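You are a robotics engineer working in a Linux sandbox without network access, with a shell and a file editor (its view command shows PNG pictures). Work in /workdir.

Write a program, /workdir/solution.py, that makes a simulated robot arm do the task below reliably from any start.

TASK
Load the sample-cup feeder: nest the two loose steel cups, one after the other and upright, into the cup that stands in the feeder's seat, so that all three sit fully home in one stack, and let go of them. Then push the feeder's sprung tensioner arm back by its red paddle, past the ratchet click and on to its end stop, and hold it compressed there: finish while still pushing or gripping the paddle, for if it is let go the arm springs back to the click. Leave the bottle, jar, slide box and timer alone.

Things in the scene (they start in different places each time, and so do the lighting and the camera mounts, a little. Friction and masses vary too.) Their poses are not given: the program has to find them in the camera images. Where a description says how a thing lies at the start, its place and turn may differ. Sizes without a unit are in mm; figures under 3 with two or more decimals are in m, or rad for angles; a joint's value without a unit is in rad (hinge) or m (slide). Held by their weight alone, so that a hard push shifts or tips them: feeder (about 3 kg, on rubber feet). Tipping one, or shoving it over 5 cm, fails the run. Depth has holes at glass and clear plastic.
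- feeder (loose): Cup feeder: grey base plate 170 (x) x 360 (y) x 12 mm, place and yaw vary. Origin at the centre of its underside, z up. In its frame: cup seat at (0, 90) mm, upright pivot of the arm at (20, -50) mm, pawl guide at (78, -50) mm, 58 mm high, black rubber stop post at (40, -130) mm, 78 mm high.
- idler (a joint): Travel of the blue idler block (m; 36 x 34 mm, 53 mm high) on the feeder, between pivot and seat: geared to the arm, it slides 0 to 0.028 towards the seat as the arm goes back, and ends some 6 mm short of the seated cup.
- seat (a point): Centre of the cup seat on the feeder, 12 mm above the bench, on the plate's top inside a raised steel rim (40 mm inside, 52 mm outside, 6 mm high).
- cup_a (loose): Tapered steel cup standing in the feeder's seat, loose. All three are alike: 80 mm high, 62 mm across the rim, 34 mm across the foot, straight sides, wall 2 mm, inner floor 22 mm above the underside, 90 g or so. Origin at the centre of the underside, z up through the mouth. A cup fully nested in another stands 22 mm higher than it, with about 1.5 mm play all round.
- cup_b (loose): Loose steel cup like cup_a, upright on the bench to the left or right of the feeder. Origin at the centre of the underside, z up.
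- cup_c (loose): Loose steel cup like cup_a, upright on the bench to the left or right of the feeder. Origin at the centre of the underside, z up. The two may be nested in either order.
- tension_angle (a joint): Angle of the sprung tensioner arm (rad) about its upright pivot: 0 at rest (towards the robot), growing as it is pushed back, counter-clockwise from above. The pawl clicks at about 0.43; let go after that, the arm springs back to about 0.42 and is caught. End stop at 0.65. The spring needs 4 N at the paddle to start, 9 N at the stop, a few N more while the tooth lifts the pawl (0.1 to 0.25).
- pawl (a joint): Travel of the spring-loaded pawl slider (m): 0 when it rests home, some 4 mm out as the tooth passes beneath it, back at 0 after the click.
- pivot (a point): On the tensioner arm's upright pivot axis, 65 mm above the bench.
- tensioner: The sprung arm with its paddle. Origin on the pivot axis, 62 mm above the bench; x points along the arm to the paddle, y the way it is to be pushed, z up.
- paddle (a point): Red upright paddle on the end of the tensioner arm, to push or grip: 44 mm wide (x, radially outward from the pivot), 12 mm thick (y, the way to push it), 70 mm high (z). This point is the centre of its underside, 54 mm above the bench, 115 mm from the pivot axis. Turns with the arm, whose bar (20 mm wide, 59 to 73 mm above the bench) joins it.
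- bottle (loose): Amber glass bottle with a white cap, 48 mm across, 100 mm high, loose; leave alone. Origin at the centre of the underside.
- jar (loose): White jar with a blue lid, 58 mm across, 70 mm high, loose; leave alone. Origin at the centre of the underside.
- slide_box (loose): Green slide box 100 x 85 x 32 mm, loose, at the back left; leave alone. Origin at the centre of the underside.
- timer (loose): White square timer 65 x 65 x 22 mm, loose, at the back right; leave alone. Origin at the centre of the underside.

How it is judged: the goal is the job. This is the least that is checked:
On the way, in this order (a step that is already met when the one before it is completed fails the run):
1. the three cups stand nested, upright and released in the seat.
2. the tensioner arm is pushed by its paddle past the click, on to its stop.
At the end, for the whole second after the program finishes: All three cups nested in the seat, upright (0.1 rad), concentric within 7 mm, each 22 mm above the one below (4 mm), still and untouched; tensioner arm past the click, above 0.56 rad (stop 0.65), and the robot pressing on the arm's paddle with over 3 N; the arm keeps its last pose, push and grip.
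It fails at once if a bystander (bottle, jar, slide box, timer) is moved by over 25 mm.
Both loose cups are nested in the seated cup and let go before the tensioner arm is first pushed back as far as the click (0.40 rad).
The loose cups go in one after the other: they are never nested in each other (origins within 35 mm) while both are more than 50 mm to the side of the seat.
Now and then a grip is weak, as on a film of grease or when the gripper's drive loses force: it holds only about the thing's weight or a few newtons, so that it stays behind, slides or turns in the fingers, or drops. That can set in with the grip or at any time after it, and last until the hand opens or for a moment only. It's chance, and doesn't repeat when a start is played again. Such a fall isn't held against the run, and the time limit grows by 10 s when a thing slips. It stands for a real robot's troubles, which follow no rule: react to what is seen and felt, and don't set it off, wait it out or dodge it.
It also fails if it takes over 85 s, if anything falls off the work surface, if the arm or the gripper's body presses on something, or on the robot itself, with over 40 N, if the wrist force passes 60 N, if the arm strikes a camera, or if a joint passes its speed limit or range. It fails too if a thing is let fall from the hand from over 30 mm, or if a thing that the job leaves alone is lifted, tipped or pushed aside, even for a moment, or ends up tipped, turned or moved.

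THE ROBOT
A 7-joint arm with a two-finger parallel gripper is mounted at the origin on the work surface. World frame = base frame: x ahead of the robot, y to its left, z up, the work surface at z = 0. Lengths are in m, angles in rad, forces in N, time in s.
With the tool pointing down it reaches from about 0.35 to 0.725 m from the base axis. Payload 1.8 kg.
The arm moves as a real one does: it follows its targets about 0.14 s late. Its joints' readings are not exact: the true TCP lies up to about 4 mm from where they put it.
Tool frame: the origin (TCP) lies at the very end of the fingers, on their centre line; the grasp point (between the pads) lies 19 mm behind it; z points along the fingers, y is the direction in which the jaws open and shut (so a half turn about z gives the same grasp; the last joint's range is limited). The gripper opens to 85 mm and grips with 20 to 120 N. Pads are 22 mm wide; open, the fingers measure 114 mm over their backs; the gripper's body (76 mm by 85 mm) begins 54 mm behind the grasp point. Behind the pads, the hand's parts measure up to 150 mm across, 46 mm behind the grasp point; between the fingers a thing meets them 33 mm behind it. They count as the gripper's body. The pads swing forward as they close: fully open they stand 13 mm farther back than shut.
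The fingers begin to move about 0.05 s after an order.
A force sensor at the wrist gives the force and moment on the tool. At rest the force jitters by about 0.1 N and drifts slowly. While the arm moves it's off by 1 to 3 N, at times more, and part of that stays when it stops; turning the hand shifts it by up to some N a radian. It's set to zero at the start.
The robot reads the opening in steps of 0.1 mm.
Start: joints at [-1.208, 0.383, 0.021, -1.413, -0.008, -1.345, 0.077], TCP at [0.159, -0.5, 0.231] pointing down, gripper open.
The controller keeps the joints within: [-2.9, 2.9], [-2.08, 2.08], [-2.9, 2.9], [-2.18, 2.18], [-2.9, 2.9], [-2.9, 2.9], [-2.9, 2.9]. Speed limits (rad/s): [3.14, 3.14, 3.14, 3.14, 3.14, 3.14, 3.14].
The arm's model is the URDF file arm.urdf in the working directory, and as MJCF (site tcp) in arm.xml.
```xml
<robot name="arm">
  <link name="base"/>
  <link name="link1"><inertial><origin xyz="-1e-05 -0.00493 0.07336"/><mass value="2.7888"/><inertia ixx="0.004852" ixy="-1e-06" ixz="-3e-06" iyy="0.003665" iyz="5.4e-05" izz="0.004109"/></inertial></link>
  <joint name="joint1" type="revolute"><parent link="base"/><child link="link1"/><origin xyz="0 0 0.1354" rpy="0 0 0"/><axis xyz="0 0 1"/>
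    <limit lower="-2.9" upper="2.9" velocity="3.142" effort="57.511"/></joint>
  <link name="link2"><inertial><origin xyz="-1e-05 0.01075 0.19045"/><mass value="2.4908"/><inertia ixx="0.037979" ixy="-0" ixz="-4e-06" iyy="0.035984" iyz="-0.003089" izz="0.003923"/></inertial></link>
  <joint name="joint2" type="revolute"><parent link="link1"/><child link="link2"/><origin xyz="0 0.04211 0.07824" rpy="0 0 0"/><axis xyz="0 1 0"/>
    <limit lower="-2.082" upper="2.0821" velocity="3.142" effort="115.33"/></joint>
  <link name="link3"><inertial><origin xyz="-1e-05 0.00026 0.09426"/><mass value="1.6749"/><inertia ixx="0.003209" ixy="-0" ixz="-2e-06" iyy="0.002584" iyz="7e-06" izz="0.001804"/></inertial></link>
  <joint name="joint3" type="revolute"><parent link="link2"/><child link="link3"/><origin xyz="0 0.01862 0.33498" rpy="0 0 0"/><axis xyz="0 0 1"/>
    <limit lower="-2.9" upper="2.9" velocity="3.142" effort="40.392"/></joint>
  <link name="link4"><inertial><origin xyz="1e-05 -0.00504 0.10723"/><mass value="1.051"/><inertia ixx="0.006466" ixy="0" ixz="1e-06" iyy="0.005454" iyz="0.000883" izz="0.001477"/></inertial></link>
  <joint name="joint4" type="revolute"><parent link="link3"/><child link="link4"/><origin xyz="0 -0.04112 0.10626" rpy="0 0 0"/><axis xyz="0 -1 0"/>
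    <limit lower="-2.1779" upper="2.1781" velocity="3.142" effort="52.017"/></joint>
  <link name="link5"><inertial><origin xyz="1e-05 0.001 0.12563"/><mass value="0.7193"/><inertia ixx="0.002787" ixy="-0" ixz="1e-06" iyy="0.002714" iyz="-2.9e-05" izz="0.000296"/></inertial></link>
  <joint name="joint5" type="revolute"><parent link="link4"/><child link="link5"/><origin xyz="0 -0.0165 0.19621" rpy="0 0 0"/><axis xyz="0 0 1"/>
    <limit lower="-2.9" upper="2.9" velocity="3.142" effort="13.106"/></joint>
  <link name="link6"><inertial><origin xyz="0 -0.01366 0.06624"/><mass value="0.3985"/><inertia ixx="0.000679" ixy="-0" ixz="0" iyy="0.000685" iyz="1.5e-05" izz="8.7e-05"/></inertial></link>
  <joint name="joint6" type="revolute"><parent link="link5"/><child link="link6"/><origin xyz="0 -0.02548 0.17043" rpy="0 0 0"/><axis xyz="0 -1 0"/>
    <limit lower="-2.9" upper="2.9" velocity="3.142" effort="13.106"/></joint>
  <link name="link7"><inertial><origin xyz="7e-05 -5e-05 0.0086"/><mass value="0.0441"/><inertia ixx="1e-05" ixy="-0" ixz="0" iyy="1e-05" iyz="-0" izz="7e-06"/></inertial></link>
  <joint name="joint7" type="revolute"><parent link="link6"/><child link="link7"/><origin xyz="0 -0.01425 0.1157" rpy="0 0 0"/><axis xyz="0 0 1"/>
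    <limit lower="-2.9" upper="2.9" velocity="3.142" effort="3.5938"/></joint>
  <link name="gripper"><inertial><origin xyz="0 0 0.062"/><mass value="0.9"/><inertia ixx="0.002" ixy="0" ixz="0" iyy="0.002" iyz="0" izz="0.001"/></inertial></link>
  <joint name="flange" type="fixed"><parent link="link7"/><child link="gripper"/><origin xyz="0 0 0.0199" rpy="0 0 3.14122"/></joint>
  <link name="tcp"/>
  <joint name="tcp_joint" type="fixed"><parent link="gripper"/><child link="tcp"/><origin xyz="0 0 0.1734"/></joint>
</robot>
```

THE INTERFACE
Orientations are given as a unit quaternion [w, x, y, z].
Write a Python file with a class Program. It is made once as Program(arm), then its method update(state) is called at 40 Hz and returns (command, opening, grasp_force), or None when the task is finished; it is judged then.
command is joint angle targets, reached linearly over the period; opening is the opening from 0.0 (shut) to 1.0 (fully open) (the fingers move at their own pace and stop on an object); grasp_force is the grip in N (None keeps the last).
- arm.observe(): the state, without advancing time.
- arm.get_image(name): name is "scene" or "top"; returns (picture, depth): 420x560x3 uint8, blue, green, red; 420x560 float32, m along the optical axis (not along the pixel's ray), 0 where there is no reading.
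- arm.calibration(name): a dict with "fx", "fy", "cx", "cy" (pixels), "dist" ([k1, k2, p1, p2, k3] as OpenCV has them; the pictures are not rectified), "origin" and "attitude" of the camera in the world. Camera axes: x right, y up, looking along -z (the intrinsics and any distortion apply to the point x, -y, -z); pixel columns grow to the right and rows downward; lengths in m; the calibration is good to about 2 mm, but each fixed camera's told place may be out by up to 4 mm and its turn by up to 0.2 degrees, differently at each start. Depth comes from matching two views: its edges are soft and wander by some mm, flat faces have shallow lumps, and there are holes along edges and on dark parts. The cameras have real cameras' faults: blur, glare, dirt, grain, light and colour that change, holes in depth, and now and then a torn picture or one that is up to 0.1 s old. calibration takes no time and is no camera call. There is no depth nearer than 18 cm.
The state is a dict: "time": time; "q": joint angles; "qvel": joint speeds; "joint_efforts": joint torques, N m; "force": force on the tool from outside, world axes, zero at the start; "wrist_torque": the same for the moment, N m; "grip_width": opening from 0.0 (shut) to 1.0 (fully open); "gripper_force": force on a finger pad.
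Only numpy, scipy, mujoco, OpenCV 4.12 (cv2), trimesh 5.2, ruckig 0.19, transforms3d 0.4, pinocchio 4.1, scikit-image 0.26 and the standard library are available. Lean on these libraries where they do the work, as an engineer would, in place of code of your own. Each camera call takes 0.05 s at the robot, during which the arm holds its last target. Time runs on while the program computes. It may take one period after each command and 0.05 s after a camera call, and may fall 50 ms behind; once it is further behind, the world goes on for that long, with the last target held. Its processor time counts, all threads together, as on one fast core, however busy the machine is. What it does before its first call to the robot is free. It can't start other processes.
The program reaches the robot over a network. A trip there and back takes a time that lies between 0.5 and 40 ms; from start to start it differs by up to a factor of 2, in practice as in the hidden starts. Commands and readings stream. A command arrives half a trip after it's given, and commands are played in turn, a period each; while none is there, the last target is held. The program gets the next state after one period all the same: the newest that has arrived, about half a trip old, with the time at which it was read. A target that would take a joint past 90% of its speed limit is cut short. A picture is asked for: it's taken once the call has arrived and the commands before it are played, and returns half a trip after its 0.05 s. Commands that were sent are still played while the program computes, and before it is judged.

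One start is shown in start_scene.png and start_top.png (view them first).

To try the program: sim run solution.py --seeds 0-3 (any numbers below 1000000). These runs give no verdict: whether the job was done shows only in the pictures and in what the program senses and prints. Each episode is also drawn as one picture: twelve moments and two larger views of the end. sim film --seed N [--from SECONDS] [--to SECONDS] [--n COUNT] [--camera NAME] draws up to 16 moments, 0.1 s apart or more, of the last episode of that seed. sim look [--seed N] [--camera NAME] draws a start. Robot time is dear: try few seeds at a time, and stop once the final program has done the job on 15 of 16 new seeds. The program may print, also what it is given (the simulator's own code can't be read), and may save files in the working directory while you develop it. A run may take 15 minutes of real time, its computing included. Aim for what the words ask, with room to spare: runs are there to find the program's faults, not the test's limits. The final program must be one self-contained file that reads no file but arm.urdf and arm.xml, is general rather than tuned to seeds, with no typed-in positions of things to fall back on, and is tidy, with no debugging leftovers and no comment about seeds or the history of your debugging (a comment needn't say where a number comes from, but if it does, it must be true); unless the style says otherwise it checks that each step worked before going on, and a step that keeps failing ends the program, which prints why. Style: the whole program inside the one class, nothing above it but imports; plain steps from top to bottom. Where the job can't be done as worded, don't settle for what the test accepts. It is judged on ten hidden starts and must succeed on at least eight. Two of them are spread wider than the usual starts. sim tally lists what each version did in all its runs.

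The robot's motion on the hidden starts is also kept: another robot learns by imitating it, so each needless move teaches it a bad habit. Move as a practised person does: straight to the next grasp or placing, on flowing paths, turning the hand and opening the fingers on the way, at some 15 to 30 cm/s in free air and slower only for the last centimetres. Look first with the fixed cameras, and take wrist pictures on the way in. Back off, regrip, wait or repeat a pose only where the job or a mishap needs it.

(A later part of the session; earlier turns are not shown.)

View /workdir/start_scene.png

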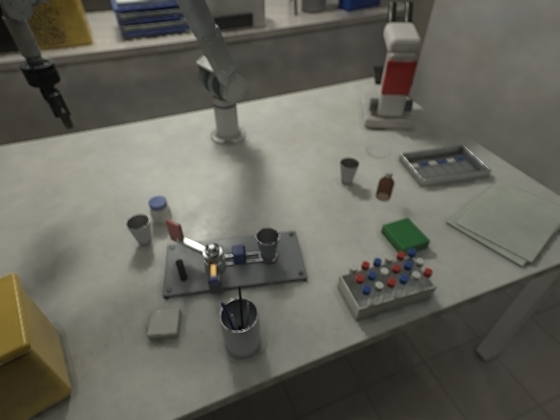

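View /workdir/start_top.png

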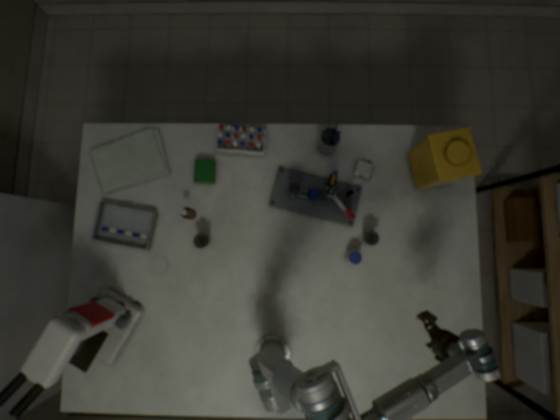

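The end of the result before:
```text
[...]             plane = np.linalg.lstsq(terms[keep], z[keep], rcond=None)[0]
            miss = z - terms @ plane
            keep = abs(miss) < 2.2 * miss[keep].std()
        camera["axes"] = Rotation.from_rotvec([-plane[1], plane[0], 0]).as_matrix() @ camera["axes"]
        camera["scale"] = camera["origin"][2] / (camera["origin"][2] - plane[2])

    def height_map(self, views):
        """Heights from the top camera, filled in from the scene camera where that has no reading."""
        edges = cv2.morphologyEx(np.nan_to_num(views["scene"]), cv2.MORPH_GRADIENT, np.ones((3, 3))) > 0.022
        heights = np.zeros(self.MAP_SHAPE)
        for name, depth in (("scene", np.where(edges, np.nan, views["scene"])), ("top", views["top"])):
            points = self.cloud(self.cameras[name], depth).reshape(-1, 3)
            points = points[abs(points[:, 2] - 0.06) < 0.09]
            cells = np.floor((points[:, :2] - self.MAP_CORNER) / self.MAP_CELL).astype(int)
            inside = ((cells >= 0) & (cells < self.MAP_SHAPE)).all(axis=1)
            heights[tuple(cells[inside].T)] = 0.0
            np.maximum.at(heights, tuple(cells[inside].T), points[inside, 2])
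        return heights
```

```bash
cd /workdir && sim run solution.py --seeds 1004-1007 2>&1 | tail -40
```

```text
seed 1004: ran (20.67 s, 0.27 s of it while the program computed)
  peaks (forces smoothed over 0.04 s; joint_speed as a share of its limit): {'wrist_N': 15.41, 'joint_speed': 0.22}
  printed:
    Done: three cups nested, tensioner held on its stop.
seed 1005: ran (21.66 s, 0.36 s of it while the program computed)
  peaks (forces smoothed over 0.04 s; joint_speed as a share of its limit): {'wrist_N': 13.98, 'joint_speed': 0.27}
  printed:
    Done: three cups nested, tensioner held on its stop.
seed 1006: ran (21.13 s, 0.28 s of it while the program computed)
  peaks (forces smoothed over 0.04 s; joint_speed as a share of its limit): {'wrist_N': 15.57, 'joint_speed': 0.27}
  printed:
    Done: three cups nested, tensioner held on its stop.
seed 1007: ran (20.24 s, 0.41 s of it while the program computed)
  peaks (forces smoothed over 0.04 s; joint_speed as a share of its limit): {'wrist_N': 15.59, 'joint_speed': 0.28}
  printed:
    Done: three cups nested, tensioner held on its stop.
seed 1004 drawn, picture: /workdir/pics/film_47_1004.png
seed 1005 drawn, picture: /workdir/pics/film_47_1005.png
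seed 1006 drawn, picture: /workdir/pics/film_47_1006.png
seed 1007 drawn, picture: /workdir/pics/film_47_1007.png
4 run
```

View /workdir/pics/film_47_1004.png

View /workdir/pics/film_47_1005.png

View /workdir/pics/film_47_1006.png

View /workdir/pics/film_47_1007.png

```bash
cd /workdir && sim tally | tail -20
```

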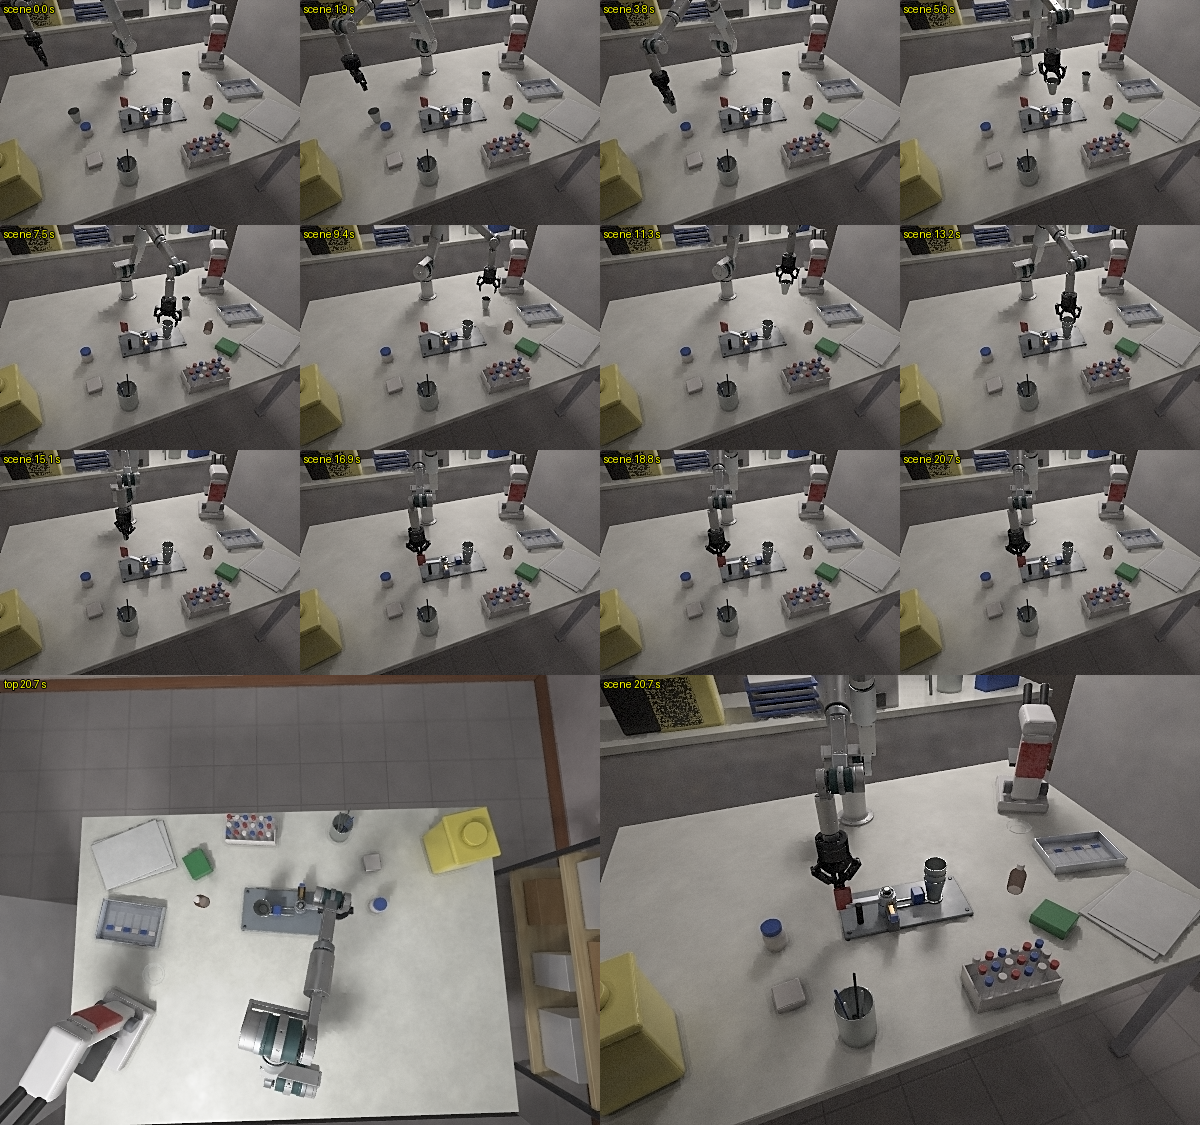

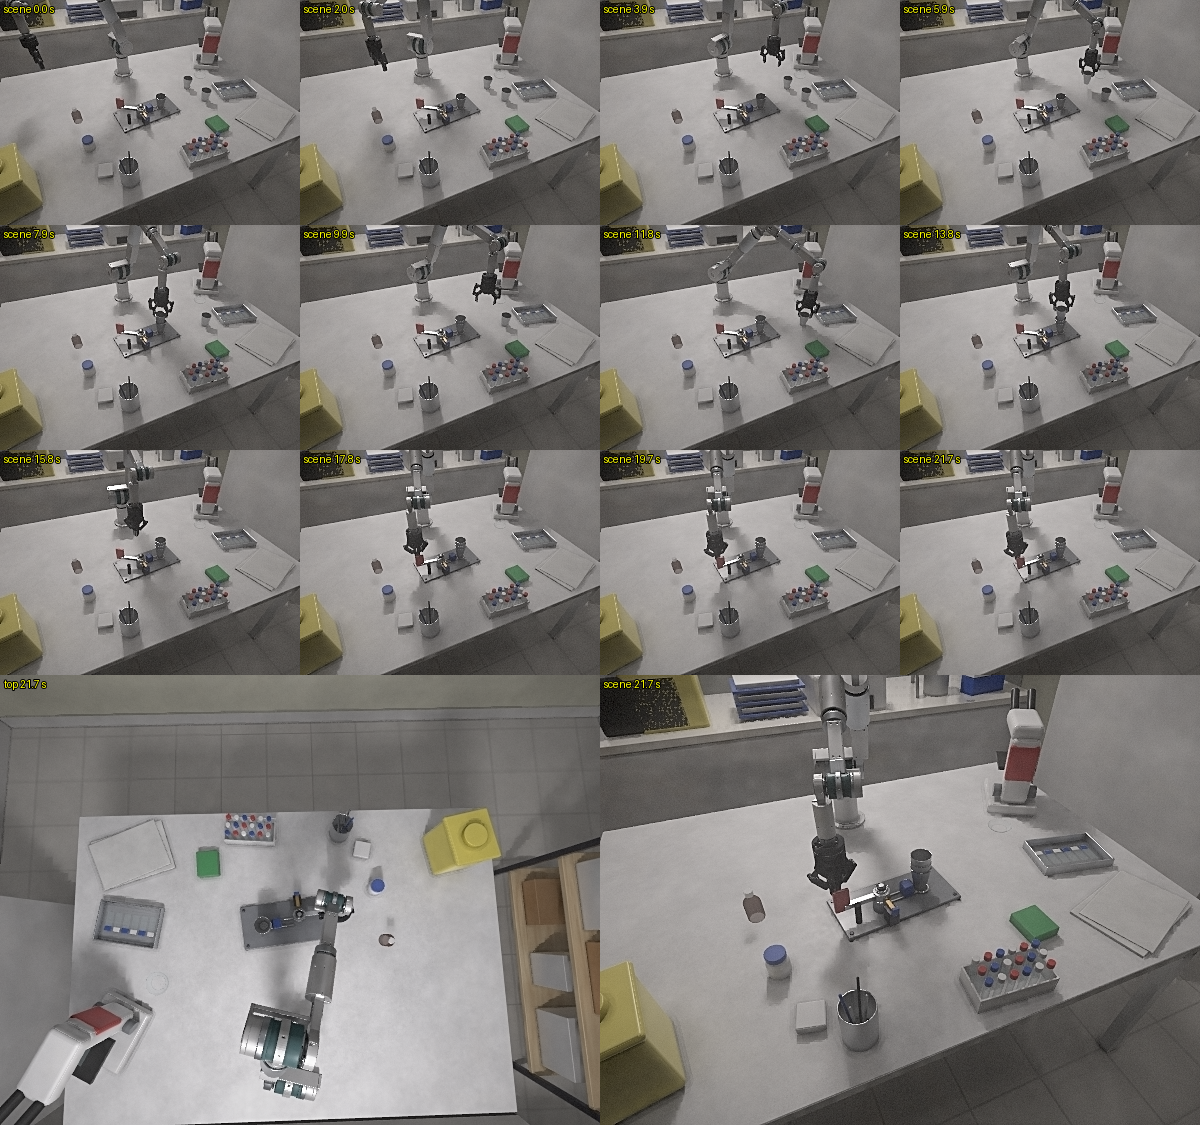

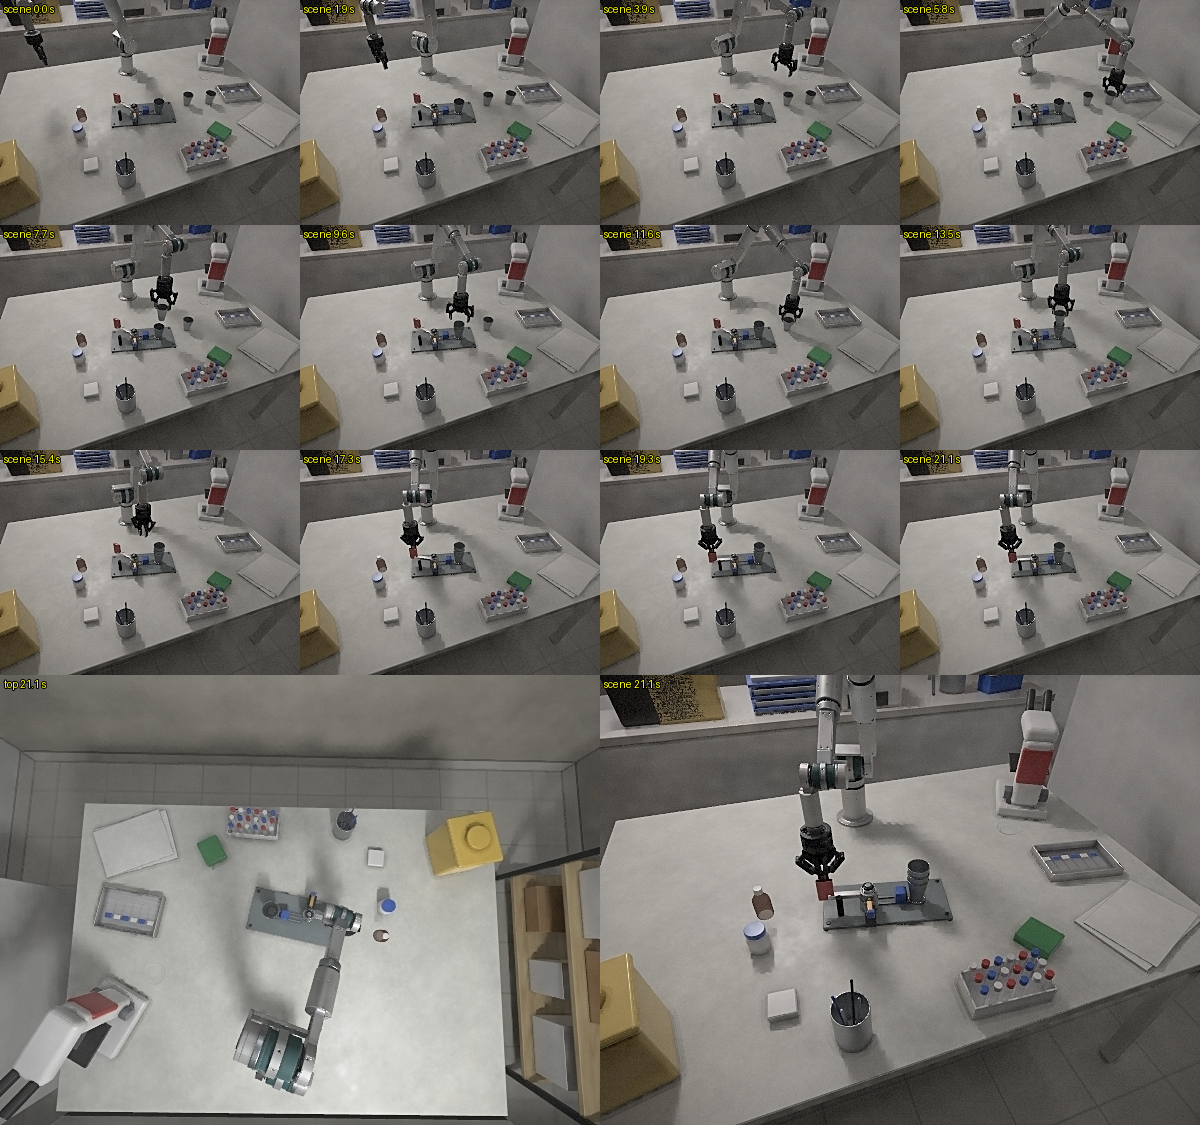

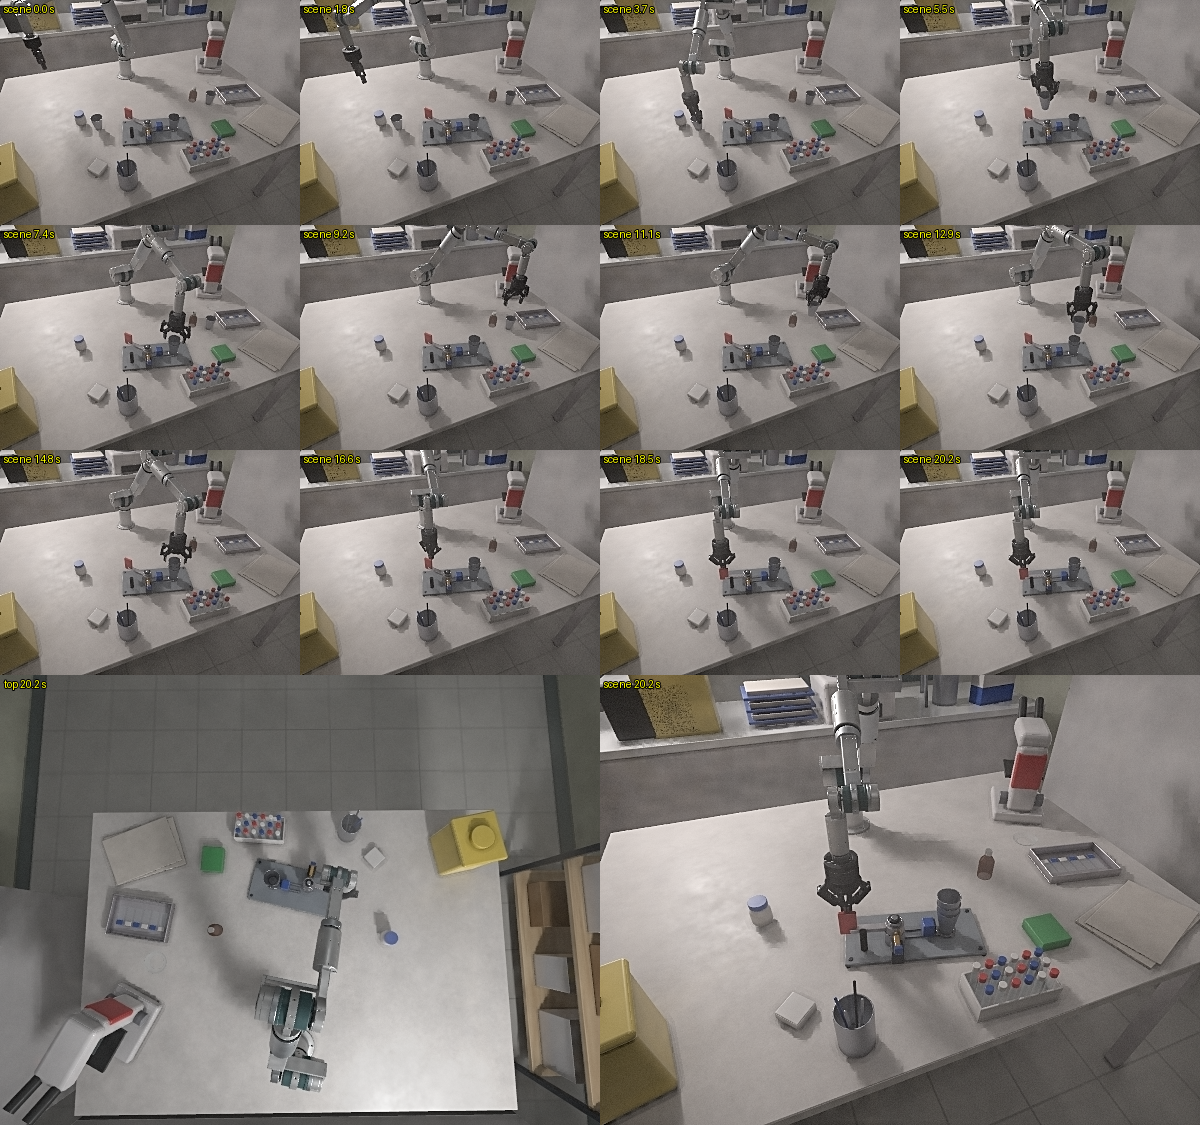

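```text
versions 1-1: 4 runs
version 2, dev/grab.py: 8 runs, on seeds 4-11; peak wrist force 0 N, highest fall 0 mm, largest shift of a thing to be left alone 0 mm
version 3, dev/logged.py: 2 runs, on seeds 0-1; peak wrist force 17 N, highest fall 0 mm, largest shift of a thing to be left alone 0 mm
version 4, dev/logged.py: 4 runs, on seeds 2-5; peak wrist force 17 N, highest fall 0 mm, largest shift of a thing to be left alone 0 mm
version 5, dev/logged.py: 4 runs, on seeds 6-9; peak wrist force 14 N, highest fall 111 mm, largest shift of a thing to be left alone 0 mm
version 6, dev/logged.py: 4 runs, on seeds 8,10-12; peak wrist force 13 N, highest fall 113 mm, largest shift of a thing to be left alone 16 mm
version 7, dev/logged.py: 4 runs, on seeds 10-11,13-14; peak wrist force 16 N, highest fall 119 mm, largest shift of a thing to be left alone 0 mm
version 8, dev/logged.py: 2 runs, on seeds 15-16; peak wrist force 16 N, highest fall 0 mm, largest shift of a thing to be left alone 0 mm
version 9, dev/logged.py: 2 runs, on seeds 17-18; peak wrist force 16 N, highest fall 0 mm, largest shift of a thing to be left alone 0 mm
version 10, dev/logged.py: 1 runs, on seeds 19; peak wrist force 16 N, highest fall 47 mm, largest shift of a thing to be left alone 0 mm
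version 11, dev/logged.py: 2 runs, on seeds 20-21; peak wrist force 16 N, highest fall 110 mm, largest shift of a thing to be left alone 0 mm
version 12, dev/logged.py: 2 runs, on seeds 20-21; peak wrist force 15 N, highest fall 126 mm, largest shift of a thing to be left alone 0 mm
version 13, solution.py as it stands: 8 runs, on seeds 1000-1007; peak wrist force 16 N, highest fall 0 mm, largest shift of a thing to be left alone 0 mm
```

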